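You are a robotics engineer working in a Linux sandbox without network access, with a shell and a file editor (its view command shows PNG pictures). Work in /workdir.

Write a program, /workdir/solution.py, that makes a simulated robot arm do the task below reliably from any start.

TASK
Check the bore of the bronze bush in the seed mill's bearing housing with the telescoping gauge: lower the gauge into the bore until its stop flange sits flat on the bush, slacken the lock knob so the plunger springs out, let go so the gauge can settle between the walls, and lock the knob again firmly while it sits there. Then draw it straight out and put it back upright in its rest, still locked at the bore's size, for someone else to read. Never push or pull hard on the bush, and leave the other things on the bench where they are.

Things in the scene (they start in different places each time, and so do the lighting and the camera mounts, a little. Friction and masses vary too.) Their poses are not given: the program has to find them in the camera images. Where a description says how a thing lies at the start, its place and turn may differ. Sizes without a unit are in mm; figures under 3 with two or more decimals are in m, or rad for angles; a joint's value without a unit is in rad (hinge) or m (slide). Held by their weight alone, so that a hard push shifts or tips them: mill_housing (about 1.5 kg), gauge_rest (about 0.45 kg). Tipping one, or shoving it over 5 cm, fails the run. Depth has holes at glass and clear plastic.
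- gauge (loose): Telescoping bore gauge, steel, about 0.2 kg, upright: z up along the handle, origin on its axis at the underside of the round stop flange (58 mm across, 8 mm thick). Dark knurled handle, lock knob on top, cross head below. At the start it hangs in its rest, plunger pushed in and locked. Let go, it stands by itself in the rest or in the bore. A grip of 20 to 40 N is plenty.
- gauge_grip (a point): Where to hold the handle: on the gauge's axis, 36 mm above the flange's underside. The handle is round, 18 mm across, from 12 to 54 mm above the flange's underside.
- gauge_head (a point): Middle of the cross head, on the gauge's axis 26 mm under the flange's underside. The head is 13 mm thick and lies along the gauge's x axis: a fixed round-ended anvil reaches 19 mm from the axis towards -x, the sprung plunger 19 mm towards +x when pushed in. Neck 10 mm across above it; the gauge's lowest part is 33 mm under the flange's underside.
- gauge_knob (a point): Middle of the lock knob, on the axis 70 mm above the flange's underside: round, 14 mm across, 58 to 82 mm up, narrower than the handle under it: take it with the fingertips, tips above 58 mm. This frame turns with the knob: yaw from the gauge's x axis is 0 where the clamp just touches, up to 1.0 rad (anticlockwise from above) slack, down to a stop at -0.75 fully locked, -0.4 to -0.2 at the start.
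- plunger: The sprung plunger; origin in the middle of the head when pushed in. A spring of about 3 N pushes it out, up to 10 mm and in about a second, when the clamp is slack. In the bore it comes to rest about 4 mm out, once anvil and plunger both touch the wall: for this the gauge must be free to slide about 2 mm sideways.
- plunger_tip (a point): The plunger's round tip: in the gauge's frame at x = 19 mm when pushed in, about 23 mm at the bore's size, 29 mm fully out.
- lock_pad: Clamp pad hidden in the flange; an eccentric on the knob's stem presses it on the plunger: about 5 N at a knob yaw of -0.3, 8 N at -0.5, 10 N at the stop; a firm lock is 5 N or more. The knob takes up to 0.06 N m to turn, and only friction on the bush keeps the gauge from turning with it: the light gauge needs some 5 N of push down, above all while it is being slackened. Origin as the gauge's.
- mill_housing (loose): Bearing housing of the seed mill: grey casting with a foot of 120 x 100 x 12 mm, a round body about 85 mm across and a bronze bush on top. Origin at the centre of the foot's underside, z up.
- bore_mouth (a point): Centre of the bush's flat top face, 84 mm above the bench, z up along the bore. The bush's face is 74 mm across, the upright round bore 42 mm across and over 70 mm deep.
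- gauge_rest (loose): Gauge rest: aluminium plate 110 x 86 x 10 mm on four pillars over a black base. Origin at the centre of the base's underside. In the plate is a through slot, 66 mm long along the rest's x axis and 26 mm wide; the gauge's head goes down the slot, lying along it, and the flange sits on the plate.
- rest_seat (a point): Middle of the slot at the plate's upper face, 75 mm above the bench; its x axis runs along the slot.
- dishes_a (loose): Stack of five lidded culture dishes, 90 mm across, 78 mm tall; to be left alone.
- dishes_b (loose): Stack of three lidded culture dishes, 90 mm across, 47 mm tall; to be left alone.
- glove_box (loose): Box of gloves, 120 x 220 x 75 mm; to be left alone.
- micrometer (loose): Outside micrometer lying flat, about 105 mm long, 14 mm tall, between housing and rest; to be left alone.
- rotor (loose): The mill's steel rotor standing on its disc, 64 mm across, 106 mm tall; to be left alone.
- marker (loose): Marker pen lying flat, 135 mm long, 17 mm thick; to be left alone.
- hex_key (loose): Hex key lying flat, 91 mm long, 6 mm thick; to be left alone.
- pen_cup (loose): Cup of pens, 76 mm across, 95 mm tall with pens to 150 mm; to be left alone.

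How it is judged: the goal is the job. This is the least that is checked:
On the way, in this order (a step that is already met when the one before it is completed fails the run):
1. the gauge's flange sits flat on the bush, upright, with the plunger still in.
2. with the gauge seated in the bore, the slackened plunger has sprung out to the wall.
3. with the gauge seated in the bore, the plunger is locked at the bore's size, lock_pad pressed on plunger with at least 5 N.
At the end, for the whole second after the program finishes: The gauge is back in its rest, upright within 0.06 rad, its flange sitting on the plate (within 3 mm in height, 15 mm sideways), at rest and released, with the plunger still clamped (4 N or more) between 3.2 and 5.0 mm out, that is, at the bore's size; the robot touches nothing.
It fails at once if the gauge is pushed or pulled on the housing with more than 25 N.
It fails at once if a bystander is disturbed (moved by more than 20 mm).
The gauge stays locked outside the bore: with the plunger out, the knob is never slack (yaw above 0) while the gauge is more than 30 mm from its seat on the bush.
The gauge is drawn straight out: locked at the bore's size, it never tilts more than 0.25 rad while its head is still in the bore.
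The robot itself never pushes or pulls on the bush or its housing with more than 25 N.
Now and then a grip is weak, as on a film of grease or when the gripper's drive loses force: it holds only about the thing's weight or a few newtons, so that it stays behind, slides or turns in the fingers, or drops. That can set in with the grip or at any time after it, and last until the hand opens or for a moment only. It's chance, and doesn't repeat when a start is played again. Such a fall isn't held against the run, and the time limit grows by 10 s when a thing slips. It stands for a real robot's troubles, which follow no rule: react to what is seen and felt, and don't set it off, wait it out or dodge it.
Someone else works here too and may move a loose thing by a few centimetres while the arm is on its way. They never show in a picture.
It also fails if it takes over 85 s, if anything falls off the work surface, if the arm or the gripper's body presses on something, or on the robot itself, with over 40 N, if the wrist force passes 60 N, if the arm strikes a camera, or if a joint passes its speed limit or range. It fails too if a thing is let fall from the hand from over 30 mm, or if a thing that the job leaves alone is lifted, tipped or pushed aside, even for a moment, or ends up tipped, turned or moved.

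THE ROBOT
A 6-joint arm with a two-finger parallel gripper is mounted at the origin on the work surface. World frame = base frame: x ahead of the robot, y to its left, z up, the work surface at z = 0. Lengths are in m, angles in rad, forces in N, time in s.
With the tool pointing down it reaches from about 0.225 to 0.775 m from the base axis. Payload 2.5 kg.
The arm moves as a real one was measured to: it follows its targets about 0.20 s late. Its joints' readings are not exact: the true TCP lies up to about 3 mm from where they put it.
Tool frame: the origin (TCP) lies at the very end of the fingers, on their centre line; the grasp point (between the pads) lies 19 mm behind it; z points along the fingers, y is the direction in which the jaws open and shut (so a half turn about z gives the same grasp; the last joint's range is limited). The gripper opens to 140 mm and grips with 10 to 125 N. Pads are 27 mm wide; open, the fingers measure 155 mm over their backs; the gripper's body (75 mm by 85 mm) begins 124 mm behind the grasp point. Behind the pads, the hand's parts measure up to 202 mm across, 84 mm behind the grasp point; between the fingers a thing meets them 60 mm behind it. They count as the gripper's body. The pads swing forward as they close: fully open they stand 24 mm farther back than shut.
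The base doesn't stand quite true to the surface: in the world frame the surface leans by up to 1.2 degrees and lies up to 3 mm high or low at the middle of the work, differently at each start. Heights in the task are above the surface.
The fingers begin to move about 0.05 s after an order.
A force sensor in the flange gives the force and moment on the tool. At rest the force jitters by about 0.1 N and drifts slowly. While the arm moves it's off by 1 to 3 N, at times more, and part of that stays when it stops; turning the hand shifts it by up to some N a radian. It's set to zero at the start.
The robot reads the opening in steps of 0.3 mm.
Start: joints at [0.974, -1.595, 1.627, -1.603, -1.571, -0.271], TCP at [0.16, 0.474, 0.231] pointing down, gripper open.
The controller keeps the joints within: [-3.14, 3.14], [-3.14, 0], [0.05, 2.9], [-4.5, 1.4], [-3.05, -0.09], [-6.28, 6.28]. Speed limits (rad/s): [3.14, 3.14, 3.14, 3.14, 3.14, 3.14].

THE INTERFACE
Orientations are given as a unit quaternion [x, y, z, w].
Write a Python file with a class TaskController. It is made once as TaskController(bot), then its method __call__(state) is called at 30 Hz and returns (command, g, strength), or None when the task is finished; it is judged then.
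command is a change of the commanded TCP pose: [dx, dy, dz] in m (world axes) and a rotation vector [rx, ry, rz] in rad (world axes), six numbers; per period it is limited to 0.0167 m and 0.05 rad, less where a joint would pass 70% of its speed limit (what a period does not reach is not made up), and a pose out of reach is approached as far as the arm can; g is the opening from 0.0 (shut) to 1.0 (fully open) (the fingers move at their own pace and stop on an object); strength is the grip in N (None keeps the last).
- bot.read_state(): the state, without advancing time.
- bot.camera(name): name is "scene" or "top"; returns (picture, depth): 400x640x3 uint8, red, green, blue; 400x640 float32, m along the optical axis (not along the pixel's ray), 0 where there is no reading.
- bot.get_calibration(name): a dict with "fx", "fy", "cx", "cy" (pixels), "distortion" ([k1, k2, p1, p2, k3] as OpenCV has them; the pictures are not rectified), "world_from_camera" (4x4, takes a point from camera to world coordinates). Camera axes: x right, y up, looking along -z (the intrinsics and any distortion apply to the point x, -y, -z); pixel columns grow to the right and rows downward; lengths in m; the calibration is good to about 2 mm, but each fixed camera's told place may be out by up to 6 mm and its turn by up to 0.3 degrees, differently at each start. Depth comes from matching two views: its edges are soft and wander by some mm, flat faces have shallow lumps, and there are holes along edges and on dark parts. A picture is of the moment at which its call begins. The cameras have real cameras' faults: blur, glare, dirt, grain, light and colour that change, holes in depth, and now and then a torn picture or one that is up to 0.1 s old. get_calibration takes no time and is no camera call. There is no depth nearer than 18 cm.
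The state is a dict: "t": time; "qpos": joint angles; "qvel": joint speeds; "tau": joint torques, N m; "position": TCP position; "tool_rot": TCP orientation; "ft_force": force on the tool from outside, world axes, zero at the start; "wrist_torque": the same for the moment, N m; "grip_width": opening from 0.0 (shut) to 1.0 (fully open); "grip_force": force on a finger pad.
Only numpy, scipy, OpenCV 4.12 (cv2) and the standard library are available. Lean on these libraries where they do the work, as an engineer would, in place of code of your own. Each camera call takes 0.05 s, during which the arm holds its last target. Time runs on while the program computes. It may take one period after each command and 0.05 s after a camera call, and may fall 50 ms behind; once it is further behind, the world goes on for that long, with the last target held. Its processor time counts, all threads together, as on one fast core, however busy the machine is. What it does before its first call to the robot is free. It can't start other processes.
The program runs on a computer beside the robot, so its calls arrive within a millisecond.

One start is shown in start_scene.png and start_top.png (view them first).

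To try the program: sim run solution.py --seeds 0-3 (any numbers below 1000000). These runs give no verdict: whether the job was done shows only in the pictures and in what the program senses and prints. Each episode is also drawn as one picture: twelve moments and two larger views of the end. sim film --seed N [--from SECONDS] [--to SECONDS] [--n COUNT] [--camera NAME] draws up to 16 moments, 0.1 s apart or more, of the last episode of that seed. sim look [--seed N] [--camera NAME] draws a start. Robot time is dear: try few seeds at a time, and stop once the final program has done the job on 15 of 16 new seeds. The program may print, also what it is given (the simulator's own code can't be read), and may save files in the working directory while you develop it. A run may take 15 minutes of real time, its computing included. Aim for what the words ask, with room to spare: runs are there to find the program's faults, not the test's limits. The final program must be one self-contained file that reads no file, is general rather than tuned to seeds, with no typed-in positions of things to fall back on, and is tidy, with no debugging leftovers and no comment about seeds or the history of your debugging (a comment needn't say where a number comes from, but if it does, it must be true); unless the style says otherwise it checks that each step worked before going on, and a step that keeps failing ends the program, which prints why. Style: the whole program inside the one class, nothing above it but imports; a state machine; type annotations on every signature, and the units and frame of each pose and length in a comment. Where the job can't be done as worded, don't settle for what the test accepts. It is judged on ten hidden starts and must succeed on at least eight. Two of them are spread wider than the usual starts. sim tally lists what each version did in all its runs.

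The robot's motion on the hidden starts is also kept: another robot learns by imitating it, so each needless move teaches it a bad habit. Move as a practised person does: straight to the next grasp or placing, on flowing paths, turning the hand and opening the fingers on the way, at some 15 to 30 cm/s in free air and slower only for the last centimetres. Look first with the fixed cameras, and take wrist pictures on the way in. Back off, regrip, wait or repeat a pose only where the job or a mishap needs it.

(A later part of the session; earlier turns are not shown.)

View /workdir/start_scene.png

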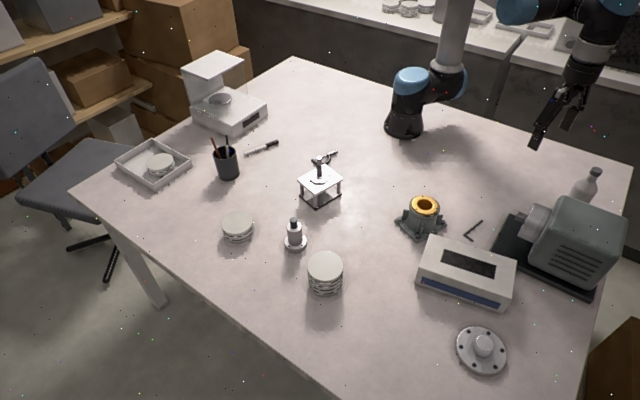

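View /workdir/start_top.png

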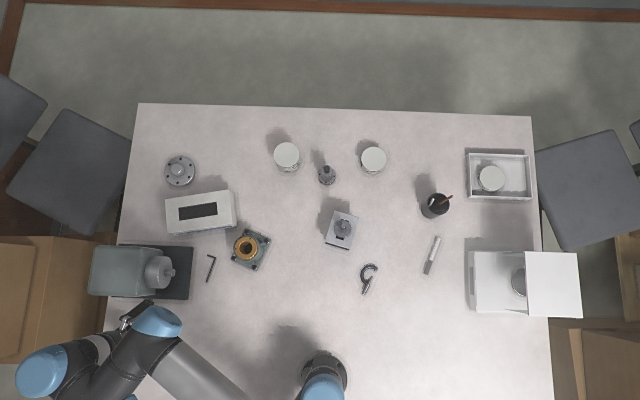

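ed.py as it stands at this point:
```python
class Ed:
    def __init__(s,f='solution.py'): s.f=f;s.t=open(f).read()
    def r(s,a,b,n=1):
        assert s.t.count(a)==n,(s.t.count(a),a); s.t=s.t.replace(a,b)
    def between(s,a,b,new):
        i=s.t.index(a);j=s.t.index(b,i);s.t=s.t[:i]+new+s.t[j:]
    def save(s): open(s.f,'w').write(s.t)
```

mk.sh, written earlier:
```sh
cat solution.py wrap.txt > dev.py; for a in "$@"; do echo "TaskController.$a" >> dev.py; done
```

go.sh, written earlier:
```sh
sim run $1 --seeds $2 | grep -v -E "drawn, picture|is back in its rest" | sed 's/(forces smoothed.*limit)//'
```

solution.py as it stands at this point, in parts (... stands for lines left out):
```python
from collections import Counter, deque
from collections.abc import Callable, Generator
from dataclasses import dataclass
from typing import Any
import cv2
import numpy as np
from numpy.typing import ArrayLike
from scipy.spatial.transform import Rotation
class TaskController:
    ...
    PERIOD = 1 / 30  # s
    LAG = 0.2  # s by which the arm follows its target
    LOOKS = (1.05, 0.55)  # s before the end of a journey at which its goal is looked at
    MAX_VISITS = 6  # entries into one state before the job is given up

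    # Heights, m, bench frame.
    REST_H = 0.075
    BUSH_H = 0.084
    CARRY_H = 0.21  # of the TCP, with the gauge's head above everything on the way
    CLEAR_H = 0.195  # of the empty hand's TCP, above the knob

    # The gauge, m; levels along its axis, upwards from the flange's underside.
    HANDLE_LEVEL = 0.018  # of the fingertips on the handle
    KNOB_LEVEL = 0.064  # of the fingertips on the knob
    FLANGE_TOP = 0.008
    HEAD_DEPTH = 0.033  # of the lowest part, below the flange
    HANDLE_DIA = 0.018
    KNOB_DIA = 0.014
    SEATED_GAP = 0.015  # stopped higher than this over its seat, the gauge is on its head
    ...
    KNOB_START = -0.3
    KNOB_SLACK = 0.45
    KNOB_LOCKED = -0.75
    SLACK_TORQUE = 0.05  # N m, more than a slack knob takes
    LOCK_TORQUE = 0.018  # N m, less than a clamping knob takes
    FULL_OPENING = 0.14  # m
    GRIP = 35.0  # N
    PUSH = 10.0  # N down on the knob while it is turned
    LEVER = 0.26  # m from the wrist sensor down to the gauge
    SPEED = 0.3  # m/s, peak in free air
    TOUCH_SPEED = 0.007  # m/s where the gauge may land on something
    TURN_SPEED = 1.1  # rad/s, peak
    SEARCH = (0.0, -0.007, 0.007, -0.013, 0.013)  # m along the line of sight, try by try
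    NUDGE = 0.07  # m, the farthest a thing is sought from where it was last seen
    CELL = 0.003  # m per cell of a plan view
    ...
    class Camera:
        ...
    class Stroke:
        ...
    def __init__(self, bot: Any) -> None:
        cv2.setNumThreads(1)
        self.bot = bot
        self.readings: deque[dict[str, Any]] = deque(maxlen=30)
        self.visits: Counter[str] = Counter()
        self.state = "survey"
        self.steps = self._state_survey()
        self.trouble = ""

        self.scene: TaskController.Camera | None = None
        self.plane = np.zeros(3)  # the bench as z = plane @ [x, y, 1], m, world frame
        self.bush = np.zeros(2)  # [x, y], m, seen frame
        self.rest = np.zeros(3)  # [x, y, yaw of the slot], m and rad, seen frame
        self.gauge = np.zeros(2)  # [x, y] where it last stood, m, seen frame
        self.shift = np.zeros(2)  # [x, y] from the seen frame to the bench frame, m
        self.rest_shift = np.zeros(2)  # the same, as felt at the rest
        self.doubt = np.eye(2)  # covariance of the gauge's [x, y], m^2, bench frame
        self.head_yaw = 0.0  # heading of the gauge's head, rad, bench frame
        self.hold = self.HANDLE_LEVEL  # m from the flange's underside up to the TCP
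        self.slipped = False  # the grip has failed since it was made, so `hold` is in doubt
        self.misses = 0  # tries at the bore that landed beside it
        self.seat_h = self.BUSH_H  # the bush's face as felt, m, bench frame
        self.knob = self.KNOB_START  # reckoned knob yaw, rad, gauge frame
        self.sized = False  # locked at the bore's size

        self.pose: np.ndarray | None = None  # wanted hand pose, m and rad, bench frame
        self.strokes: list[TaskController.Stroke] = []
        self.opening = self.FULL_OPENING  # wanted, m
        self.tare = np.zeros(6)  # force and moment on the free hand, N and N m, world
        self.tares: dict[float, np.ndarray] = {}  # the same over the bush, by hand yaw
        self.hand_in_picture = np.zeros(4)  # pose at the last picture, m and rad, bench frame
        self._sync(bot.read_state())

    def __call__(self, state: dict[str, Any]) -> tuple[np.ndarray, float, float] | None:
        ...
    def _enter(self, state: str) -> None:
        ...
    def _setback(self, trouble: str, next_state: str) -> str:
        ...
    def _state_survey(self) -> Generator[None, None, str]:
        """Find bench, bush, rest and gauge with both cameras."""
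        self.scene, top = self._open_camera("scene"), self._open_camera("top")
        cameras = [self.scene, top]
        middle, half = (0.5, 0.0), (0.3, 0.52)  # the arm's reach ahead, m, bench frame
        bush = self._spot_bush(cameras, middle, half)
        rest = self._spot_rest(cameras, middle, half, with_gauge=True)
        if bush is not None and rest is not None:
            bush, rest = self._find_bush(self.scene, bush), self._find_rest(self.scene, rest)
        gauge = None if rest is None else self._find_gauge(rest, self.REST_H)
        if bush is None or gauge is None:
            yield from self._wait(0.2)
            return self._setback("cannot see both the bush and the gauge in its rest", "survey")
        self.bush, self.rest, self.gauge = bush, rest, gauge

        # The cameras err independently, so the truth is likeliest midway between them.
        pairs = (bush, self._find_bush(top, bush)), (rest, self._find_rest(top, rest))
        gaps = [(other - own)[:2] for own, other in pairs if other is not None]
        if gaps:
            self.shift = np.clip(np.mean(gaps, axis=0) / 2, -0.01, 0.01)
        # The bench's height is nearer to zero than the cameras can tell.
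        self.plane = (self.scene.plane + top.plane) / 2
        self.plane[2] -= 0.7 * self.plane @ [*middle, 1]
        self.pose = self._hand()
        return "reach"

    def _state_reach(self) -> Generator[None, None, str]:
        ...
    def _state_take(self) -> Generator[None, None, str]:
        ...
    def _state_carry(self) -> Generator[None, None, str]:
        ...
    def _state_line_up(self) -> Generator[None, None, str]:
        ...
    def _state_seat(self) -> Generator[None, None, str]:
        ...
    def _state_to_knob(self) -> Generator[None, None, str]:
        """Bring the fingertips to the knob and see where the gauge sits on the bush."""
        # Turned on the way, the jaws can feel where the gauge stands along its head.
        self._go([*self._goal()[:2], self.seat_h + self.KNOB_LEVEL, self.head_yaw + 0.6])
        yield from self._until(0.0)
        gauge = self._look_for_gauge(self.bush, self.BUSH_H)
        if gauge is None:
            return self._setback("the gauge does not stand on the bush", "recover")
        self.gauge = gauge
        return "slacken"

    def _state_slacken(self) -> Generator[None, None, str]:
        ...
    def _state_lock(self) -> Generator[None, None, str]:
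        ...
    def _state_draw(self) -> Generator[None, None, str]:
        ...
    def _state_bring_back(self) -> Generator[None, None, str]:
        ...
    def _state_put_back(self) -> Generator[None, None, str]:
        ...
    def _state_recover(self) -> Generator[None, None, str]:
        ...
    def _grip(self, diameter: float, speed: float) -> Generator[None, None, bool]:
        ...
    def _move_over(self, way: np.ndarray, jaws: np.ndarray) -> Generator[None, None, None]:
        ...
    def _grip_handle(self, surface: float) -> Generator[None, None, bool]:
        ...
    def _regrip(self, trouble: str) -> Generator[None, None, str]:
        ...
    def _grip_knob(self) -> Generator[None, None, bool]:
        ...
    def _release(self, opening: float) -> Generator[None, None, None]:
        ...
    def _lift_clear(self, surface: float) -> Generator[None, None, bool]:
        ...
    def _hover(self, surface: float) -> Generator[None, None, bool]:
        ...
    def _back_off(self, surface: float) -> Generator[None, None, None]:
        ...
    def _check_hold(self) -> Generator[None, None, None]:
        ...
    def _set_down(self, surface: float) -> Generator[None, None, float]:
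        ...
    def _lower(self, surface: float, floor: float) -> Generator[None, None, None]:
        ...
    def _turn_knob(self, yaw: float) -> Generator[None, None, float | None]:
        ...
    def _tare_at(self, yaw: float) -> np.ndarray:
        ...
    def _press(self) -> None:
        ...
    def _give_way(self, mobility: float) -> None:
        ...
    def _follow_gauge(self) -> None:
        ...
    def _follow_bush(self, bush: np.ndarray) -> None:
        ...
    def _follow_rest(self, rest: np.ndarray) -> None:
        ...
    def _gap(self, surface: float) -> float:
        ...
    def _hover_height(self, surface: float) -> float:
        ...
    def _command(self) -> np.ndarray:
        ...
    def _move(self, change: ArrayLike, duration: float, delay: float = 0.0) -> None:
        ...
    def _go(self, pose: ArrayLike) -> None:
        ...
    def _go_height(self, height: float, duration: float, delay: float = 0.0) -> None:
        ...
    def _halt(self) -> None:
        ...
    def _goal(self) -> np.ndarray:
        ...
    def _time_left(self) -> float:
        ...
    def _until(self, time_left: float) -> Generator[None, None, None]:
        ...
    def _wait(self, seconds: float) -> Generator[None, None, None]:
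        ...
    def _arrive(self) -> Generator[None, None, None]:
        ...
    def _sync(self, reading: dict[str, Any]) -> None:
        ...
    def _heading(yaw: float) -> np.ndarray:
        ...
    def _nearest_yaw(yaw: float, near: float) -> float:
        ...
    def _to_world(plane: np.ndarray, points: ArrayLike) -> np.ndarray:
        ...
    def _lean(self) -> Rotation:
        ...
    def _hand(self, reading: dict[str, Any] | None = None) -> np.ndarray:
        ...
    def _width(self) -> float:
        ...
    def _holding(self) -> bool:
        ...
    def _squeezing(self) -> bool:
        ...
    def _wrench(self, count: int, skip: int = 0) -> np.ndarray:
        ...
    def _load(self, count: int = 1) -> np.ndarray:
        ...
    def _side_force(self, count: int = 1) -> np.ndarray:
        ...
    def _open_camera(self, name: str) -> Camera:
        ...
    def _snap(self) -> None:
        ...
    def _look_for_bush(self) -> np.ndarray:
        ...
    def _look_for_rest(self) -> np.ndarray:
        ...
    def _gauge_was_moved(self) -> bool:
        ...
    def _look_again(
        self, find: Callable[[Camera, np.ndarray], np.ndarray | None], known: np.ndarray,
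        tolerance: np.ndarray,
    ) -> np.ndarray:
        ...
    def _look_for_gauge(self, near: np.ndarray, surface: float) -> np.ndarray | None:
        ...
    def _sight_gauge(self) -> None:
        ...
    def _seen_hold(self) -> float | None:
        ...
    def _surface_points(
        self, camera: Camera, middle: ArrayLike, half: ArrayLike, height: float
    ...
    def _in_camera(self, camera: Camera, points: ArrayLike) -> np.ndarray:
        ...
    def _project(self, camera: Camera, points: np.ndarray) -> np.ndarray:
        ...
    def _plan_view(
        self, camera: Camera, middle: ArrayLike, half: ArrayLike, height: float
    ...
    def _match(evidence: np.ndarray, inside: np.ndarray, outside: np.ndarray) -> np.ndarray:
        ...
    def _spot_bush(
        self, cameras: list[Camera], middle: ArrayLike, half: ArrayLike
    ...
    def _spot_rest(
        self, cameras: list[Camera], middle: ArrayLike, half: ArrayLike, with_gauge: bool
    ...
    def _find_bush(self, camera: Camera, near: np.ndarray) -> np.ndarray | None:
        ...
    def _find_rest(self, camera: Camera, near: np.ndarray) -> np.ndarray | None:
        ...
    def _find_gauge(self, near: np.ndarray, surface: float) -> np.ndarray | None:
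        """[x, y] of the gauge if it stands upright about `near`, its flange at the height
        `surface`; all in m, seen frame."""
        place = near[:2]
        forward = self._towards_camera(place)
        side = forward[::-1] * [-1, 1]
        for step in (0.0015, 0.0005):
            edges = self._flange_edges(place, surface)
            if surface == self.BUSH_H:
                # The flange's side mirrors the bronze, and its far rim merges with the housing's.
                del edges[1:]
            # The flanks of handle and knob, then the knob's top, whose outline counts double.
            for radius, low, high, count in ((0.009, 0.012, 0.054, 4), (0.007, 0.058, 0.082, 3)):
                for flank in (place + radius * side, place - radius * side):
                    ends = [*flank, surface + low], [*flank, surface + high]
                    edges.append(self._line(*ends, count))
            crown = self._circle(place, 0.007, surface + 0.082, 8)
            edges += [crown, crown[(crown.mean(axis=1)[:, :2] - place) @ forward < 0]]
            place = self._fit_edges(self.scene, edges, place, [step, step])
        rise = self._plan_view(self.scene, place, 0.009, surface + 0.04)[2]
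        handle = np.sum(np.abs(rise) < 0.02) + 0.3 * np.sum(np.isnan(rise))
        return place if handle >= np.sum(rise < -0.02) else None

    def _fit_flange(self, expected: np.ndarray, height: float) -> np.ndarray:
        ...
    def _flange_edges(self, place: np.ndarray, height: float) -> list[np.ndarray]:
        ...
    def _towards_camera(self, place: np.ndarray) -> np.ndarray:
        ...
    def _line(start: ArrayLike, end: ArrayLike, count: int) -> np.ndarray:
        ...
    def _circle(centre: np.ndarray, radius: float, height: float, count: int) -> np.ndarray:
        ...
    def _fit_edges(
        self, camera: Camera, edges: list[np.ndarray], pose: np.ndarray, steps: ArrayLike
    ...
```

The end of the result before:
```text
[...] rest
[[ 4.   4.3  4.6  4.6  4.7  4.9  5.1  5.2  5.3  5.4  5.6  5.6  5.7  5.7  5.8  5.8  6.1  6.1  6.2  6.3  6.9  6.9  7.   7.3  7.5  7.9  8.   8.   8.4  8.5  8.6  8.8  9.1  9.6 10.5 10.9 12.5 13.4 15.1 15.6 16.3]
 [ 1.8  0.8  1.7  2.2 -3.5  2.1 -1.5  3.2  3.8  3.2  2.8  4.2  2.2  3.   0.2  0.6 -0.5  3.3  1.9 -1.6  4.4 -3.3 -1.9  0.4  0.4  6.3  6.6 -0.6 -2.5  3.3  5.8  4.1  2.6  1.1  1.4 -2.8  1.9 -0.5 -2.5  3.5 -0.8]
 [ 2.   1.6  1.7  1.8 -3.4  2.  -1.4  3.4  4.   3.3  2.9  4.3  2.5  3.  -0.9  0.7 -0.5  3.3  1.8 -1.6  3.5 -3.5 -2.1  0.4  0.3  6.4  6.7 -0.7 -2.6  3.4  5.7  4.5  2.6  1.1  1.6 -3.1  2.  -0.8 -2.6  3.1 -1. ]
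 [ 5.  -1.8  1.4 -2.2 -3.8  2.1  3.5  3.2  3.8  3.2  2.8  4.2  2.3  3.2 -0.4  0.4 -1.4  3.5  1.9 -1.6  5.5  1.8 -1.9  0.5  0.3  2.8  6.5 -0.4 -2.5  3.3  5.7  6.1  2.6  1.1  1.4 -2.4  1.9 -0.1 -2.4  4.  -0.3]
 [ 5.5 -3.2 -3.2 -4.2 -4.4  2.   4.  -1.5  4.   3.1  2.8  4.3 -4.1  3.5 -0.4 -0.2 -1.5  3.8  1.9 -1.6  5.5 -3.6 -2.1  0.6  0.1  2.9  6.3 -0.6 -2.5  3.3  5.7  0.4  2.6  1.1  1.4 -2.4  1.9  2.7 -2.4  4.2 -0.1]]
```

```bash
cd /workdir; python3 - <<'E'
from ed import Ed
e=Ed()
e.r("        for step in (0.0015, 0.0005):",'''        # The knob's top is as bright as the flange's. If it shines, its near rim shows best
        # (against the knob's side), otherwise its far rim (against the bench).
        cells, colour, _ = self._plan_view(self.scene, place, 0.15, surface + self.FLANGE_TOP)
        on_flange = np.abs(np.linalg.norm(cells - place, axis=2) - 0.018) < 0.005
        shines = np.median(colour[on_flange]) > 0.75 * np.median(colour)
        clear_side = forward if shines else -forward
        for step in (0.0015, 0.0005):''')
e.r("- place) @ forward < 0]]","- place) @ clear_side > 0]]")
e.r("then the knob's top, whose outline counts double.","then the knob's top, its clear side twice.")
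e.r('''        self.gauge = gauge
        return "slacken"''','''        # Along its head the gauge has 2 mm of play: any more is error in the line of sight.
        along, sight = self._heading(self.head_yaw), self._towards_camera(gauge)
        offset, share = along @ (gauge - self.bush), along @ sight
        excess = offset - np.clip(offset, -0.002, 0.002)
        self.gauge = gauge - sight * excess * share / (share**2 + 0.05)
        return "slacken"''')
e.r("# of the TCP, with the gauge's head above everything on the way","# of the TCP, with the gauge's head above the loose things")
e.r("        # The bench's height is nearer to zero than the cameras can tell.","        # The cameras err more in height than the bench does, so keep only part of their figure.")
e.r("# force and moment on the free hand, N and N m, world","# force and moment out of contact, N and N m, world axes")
e.save()
E
awk 'length>100' solution.py; sh mk.sh; sh go.sh dev.py 100-115 > out1.txt; grep -E "^seed|peaks| s, |PLUNGER|DONE|Giving|seated|Trace|Error" out1.txt | sed -E 's/^.*(; |\] )([0-9.]+ s, )/    \2/'; grep -o "set gap.*" out1.txt | tr '\n' ';'
```

```text
seed 100: ran (46.08 s, 0.26 s of it while the program computed)
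  peaks : {'wrist_N': 10.21, 'joint_speed': 0.34}
    seated g-b [0.9 1.4] across 1.0
    DONE at 32.1
    grip [0. 0.] PLUNGER 3.96 [ 11.9 -12.2]
seed 101: ran (47.35 s, 0.25 s of it while the program computed)
  peaks : {'wrist_N': 10.5, 'joint_speed': 0.34}
    seated g-b [2.4 2.5] across 2.8
    DONE at 33.5
    grip [0. 0.] PLUNGER 4.04 [14.1 -9.8]
seed 102: ran (48.4 s, 0.25 s of it while the program computed)
  peaks : {'wrist_N': 10.38, 'joint_speed': 0.34}; upsets: ['mill_housing was moved 26 mm at 2.5 s']
    6.9 s, take: the gauge slipped or stuck as it was lifted
    seated g-b [0.4 0.1] across 0.0
    DONE at 34.5
    grip [0. 0.] PLUNGER 3.94 [ 10.2 -13.9]
seed 103: ran (49.68 s, 0.25 s of it while the program computed)
  peaks : {'wrist_N': 10.42, 'joint_speed': 0.43}; upsets: ['mill_housing was moved 18 mm at 2.7 s']
    seated g-b [2.7 2.1] across -2.9
    26.7 s, draw: the gauge slipped or stuck as it was drawn
    DONE at 36.6
    grip [0. 0.] PLUNGER 4.81 [  8.7 -14.4]
seed 104: ran (46.21 s, 0.19 s of it while the program computed)
  peaks : {'wrist_N': 11.06, 'joint_speed': 0.34}
    seated g-b [-0.4 -0.8] across -0.8
    DONE at 32.4
    grip [0. 0.] PLUNGER 3.94 [ 12.2 -11.9]
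seed 105: ran (55.77 s, 0.27 s of it while the program computed)
  peaks : {'wrist_N': 10.17, 'joint_speed': 0.34}; upsets: ['mill_housing was moved 29 mm at 15.2 s']
    grip [ 0.1 -2.3] hold None hold 22.8 hold 23.0 hold 23.8 11.4 s, take: the gauge slipped or stuck as it was lifted
    seated g-b [2.1 0.5] across 0.4
    DONE at 41.8
    grip [0. 0.] PLUNGER 3.91 [  9.  -15.1]
seed 106: ran (46.51 s, 0.26 s of it while the program computed)
  peaks : {'wrist_N': 10.5, 'joint_speed': 0.34}
    seated g-b [1.  2.5] across 2.7
    DONE at 32.7
    grip [0. 0.] PLUNGER 4.21 [ 13.3 -10.5]
seed 107: ran (47.43 s, 0.21 s of it while the program computed)
  peaks : {'wrist_N': 10.48, 'joint_speed': 0.34}
    seated g-b [-1.5 -0.7] across 0.1
    DONE at 33.5
    grip [0. 0.] PLUNGER 3.77 [  8.9 -15.3]
seed 108: ran (47.48 s, 0.25 s of it while the program computed)
  peaks : {'wrist_N': 10.52, 'joint_speed': 0.34}; upsets: ['mill_housing was moved 27 mm at 2.7 s']
    seated g-b [-0.2  0.1] across 0.1
    DONE at 34.0
    grip [0. 0.] PLUNGER 4.03 [ 12.4 -11.6]
seed 109: ran (46.28 s, 0.26 s of it while the program computed)
  peaks : {'wrist_N': 10.87, 'joint_speed': 0.34}
    seated g-b [2.1 3.5] across 3.5
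    DONE at 32.4
    grip [0. 0.] PLUNGER 4.03 [ 13.6 -10.3]
seed 110: ran (46.24 s, 0.26 s of it while the program computed)
  peaks : {'wrist_N': 10.13, 'joint_speed': 0.34}
    seated g-b [-0.  -0.5] across -0.5
    DONE at 32.4
    grip [0. 0.] PLUNGER 4.10 [ 10.4 -13.5]
seed 111: ran (46.84 s, 0.26 s of it while the program computed)
  peaks : {'wrist_N': 10.57, 'joint_speed': 0.34}
    seated g-b [-0.3 -1.6] across -1.3
    DONE at 32.9
    grip [0. 0.] PLUNGER 3.89 [ 10.6 -13.5]
seed 112: ran (47.97 s, 0.25 s of it while the program computed)
  peaks : {'wrist_N': 10.88, 'joint_speed': 0.34}
    seated g-b [1.2 0. ] across 0.3
    DONE at 34.0
    grip [0. 0.] PLUNGER 3.90 [  8.6 -15.5]
seed 113: ran (46.03 s, 0.17 s of it while the program computed)
  peaks : {'wrist_N': 10.76, 'joint_speed': 0.34}
    seated g-b [2.2 1.3] across 1.5
    DONE at 32.2
    grip [0. 0.] PLUNGER 4.02 [14.7 -9.3]
seed 114: ran (48.31 s, 0.26 s of it while the program computed)
  peaks : {'wrist_N': 9.74, 'joint_speed': 0.34}
    5.3 s, take: the gauge slipped or stuck as it was lifted
    seated g-b [1.8 2. ] across 2.0
    DONE at 34.5
    grip [0. 0.] PLUNGER 4.19 [ 13.5 -10.3]
seed 115: ran (45.57 s, 0.18 s of it while the program computed)
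  peaks : {'wrist_N': 10.57, 'joint_speed': 0.34}
    seated g-b [2.1 1.3] across 1.5
    DONE at 31.8
    grip [0. 0.] PLUNGER 4.08 [ 12.3 -11.6]
set gap 0.6 gave [ 0. -0.] peak 6.2 hold 18.0;set gap 0.3 gave [0. 0.] peak 10.3 hold 18.0;set gap -0.4 gave [0. 0.] peak 8.0 hold 18.0;set gap 0.3 gave [0. 0.] peak 10.4 hold 18.0;set gap -0.7 gave [-0. -0.] peak 9.8 hold 18.0;set gap 0.4 gave [0. 0.] peak 6.5 hold 18.0;set gap -0.6 gave [-0. -0.] peak 8.5 hold 18.0;set gap 0.4 gave [0. 0.] peak 8.1 hold 18.0;set gap 1.1 gave [-0. -0.] peak 9.9 hold 18.0;set gap 0.3 gave [0. 0.] peak 11.1 hold 18.0;set gap -0.5 gave [2.3 0. ] peak 7.8 hold 18.0;set gap 0.4 gave [0. 0.] peak 7.4 hold 18.0;set gap -0.0 gave [0. 0.] peak 8.7 hold 18.0;set gap 0.3 gave [-0.  0.] peak 7.0 hold 18.0;set gap 1.6 gave [ 0. -0.] peak 8.2 hold 18.0;set gap 0.3 gave [0. 0.] peak 11.8 hold 18.0;set gap 0.5 gave [-0. -0.] peak 10.7 hold 18.0;set gap 2.4 gave [0. 0.] peak 9.1 hold 18.0;set gap -0.7 gave [-0.5  0. ] peak 13.0 hold 18.0;set gap 0.2 gave [-0.  0.] peak 12.2 hold 18.0;set gap -0.1 gave [ 0.2 -0. ] peak 7.6 hold 18.0;set gap 0.3 gave [0. 0.] peak 8.4 hold 18.0;set gap 0.7 gave [2.4 0.9] peak 7.8 hold 18.0;set gap 0.3 gave [0. 0.] peak 9.9 hold 18.0;set gap 0.3 gave [0. 0.] peak 9.2 hold 18.0;set gap 0.3 gave [0. 0.] peak 9.4 hold 18.0;set gap -0.0 gave [0. 0.] peak 9.7 hold 18.0;set gap 0.3 gave [0. 0.] peak 8.4 hold 18.0;set gap 0.8 gave [-0.  0.] peak 8.9 hold 18.0;set gap 0.3 gave [0. 0.] peak 10.3 hold 18.0;set gap -0.5 gave [0. 0.] peak 9.0 hold 18.0;set gap 2.3 gave [0. 0.] peak 13.8 hold 18.0;
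```

```bash
cd /workdir; f=$(grep -A14 "^seed 103" out1.txt | grep -m1 saved | awk '{print $2}'); python3 pl.py data/r_$f.pkl 18 50 a.png
python3 - <<'E'
import ast
m=ast.parse(open('solution.py').read());print({type(n).__name__ for n in m.body})
F=[n for n in ast.walk(m) if isinstance(n,ast.FunctionDef)];src=open('solution.py').read()
print('unannotated',[f.name for f in F if f.returns is None or any(a.annotation is None and a.arg!='self' for a in f.args.args)])
print('unused',[f.name for f in F if src.count(f.name)<2 and not f.name.startswith(('_state','__'))])
E
sim run solution.py --seeds 200-201; sim tally | tail -30
```

View /workdir/a.png

```text
{'Import', 'ImportFrom', 'ClassDef'}
unannotated []
unused []
seed 200: ran (35.73 s, 0.22 s of it while the program computed)
  peaks (forces smoothed over 0.04 s; joint_speed as a share of its limit): {'wrist_N': 10.54, 'joint_speed': 0.34}
  printed:
    The gauge is back in its rest, locked at the bore's size.
seed 201: ran (34.05 s, 0.2 s of it while the program computed)
  peaks (forces smoothed over 0.04 s; joint_speed as a share of its limit): {'wrist_N': 10.72, 'joint_speed': 0.34}
  printed:
    The gauge is back in its rest, locked at the bore's size.
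seed 200 drawn, picture: /workdir/pics/film_84_200.png
seed 201 drawn, picture: /workdir/pics/film_84_201.png
2 run
versions 1-10: 37 runs
version 11, inj22.py: 1 runs, on seeds 22; peak wrist force 6 N, highest fall 0 mm, largest shift of a thing to be left alone 0 mm
version 12, inj23.py: 1 runs, on seeds 23; peak wrist force 10 N, highest fall 0 mm, largest shift of a thing to be left alone 0 mm
version 13, inj24.py: 1 runs, on seeds 24; peak wrist force 3 N, highest fall 113 mm, largest shift of a thing to be left alone 0 mm
version 14, inj25.py: 1 runs, on seeds 25; peak wrist force 10 N, highest fall 0 mm, largest shift of a thing to be left alone 0 mm
version 15, inj22.py: 1 runs, on seeds 22; peak wrist force 10 N, highest fall 0 mm, largest shift of a thing to be left alone 0 mm
version 16, inj24.py: 1 runs, on seeds 24; peak wrist force 10 N, highest fall 2 mm, largest shift of a thing to be left alone 0 mm
version 17, dev.py: 8 runs, on seeds 26-33; peak wrist force 19 N, highest fall 0 mm, largest shift of a thing to be left alone 0 mm
version 18, dev.py: 8 runs, on seeds 34-41; peak wrist force 11 N, highest fall 0 mm, largest shift of a thing to be left alone 0 mm
version 19, dev.py: 6 runs, on seeds 36-41; peak wrist force 11 N, highest fall 0 mm, largest shift of a thing to be left alone 0 mm
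version 20, dev.py: 1 runs, on seeds 40; peak wrist force 11 N, highest fall 0 mm, largest shift of a thing to be left alone 0 mm
version 21, dev.py: 16 runs, on seeds 100-115; peak wrist force 11 N, highest fall 0 mm, largest shift of a thing to be left alone 0 mm
version 22, solution.py as it stands: 2 runs, on seeds 200-201; peak wrist force 11 N, highest fall 0 mm, largest shift of a thing to be left alone 0 mm
```

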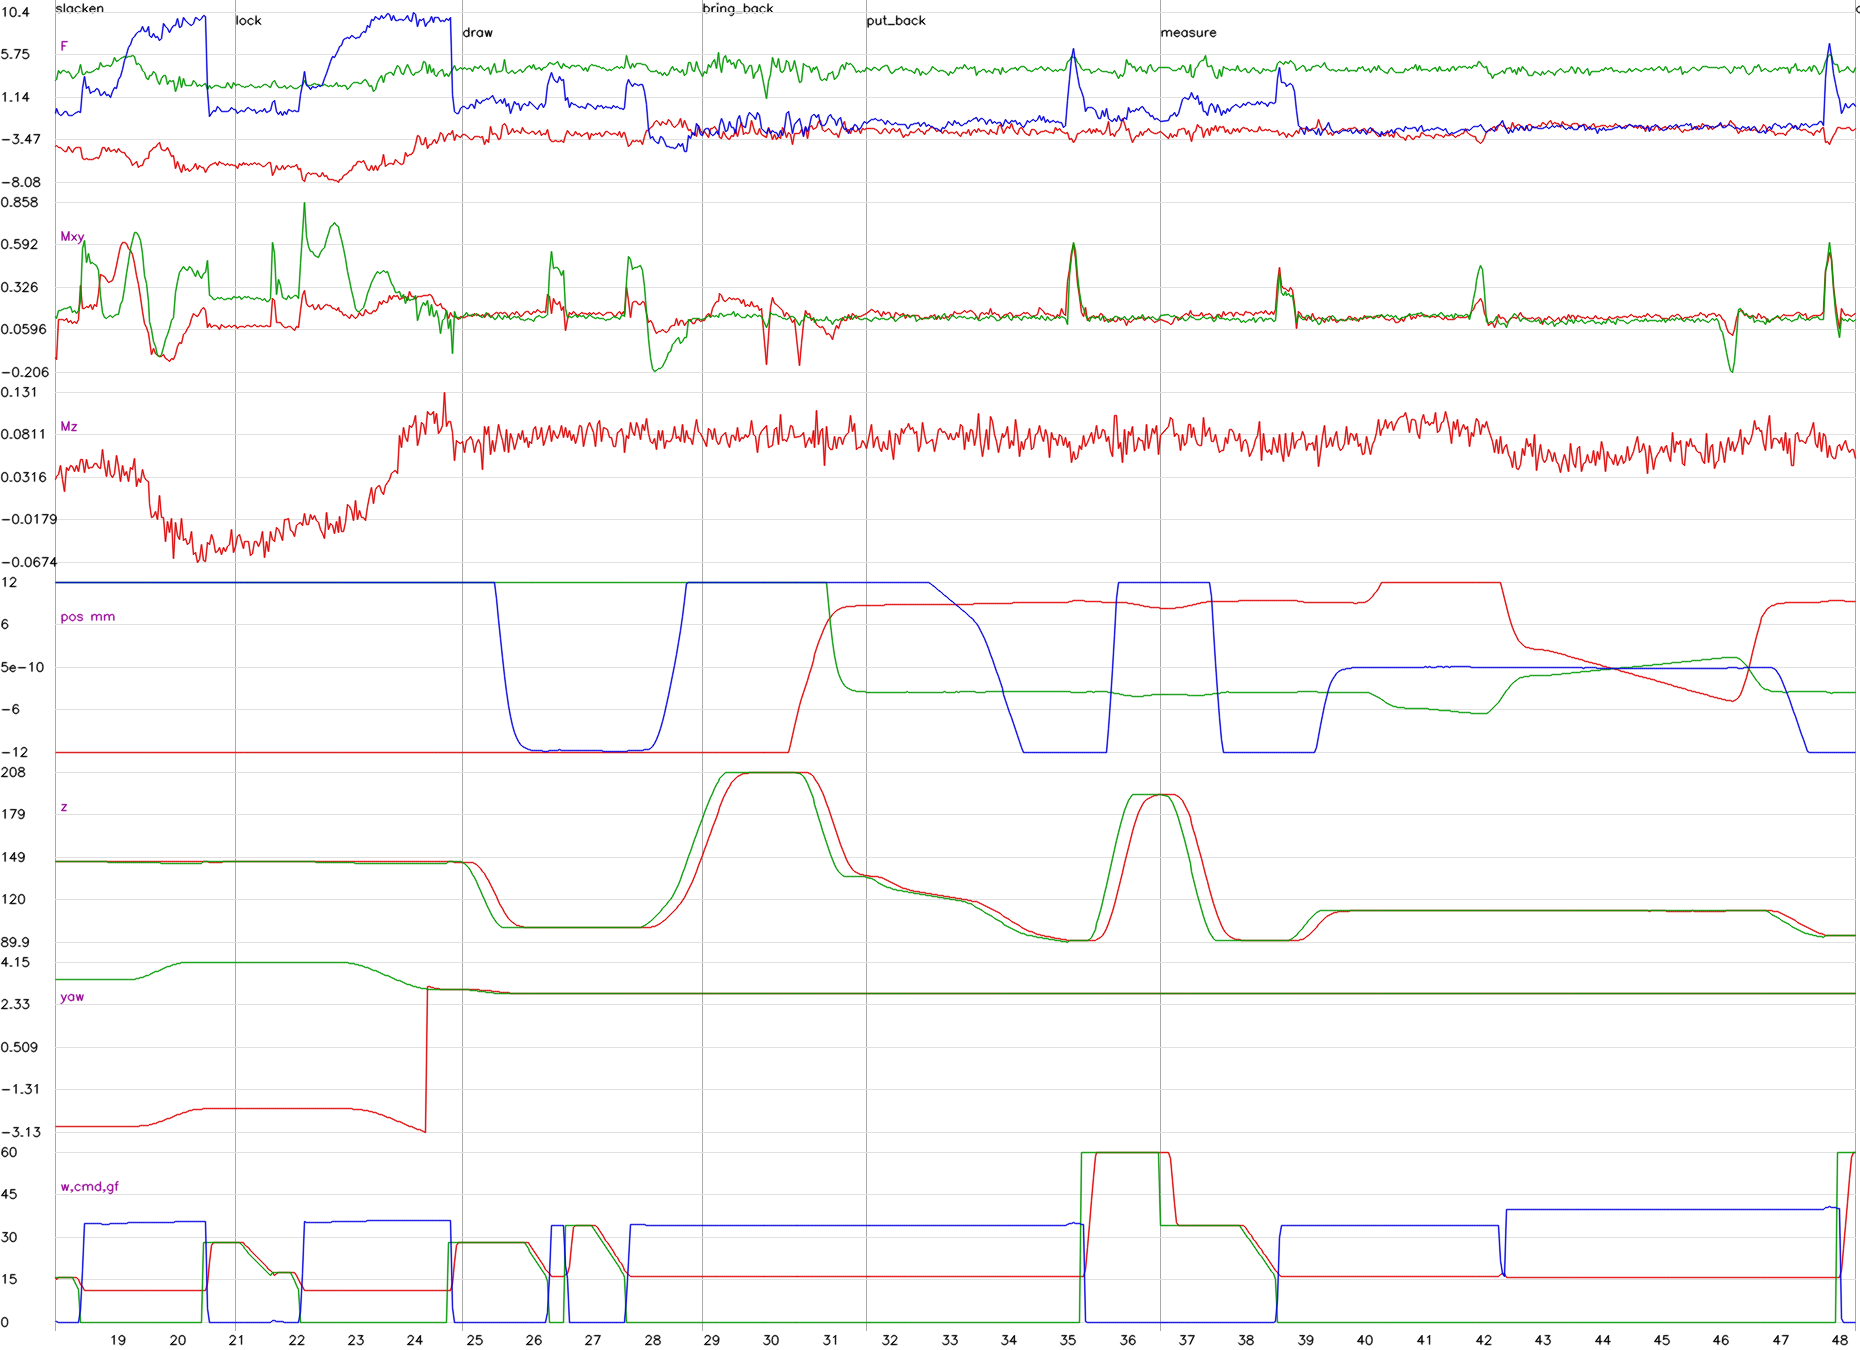

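View /workdir/pics/film_84_200.png

```bash
cd /workdir; head -c $(stat -c%s solution.py) dev.py | cmp - solution.py && echo "tested code == solution.py"; grep -n -i -E "seed|debug|pickle|open\(" solution.py; wc -l solution.py
```

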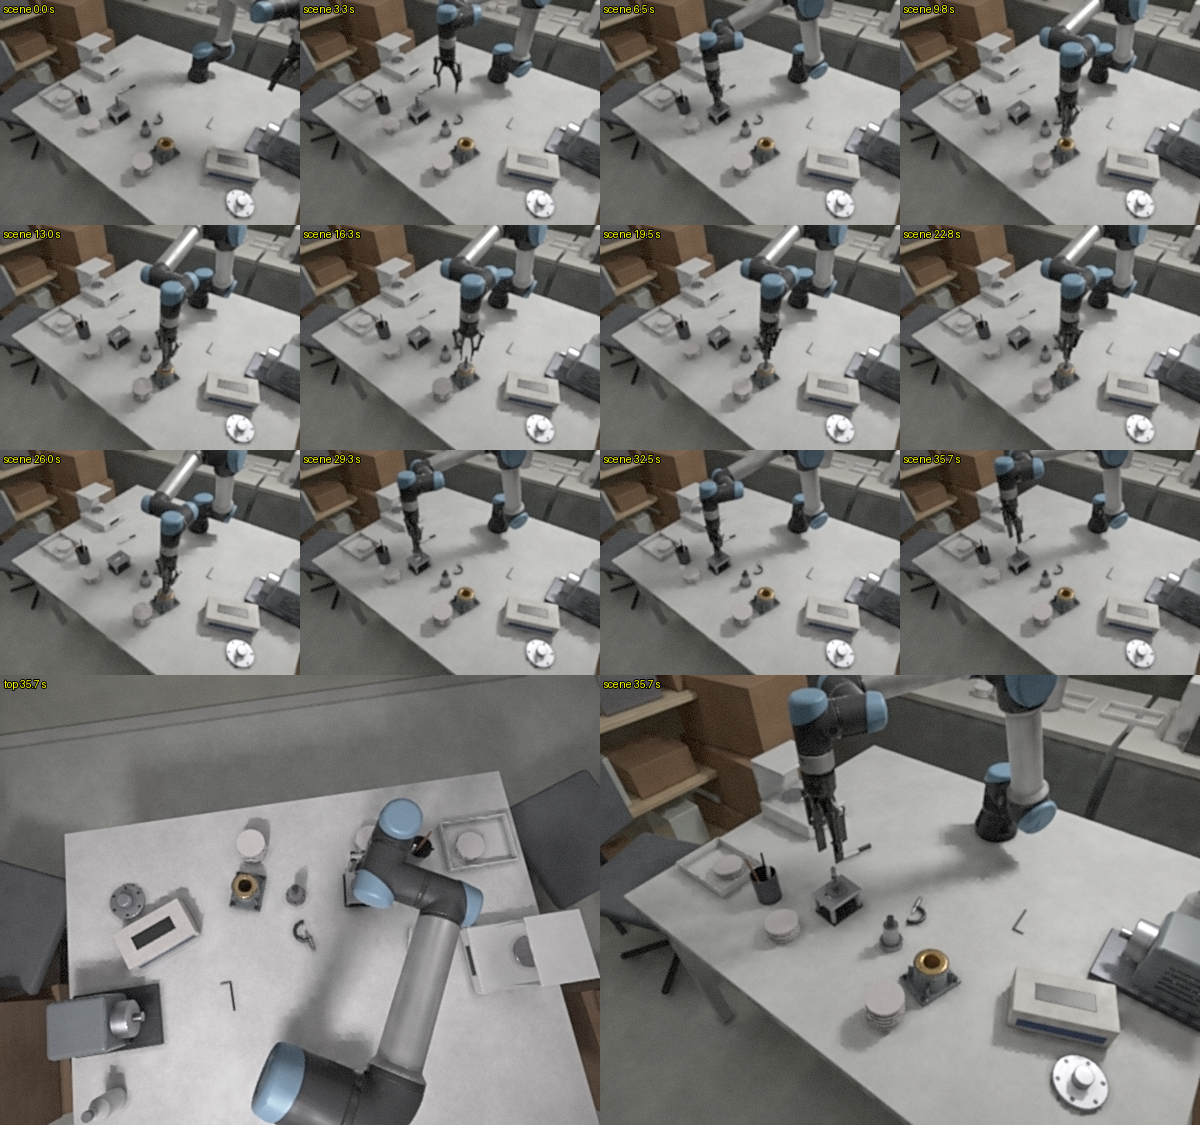

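```text
tested code == solution.py
1055 solution.py
```

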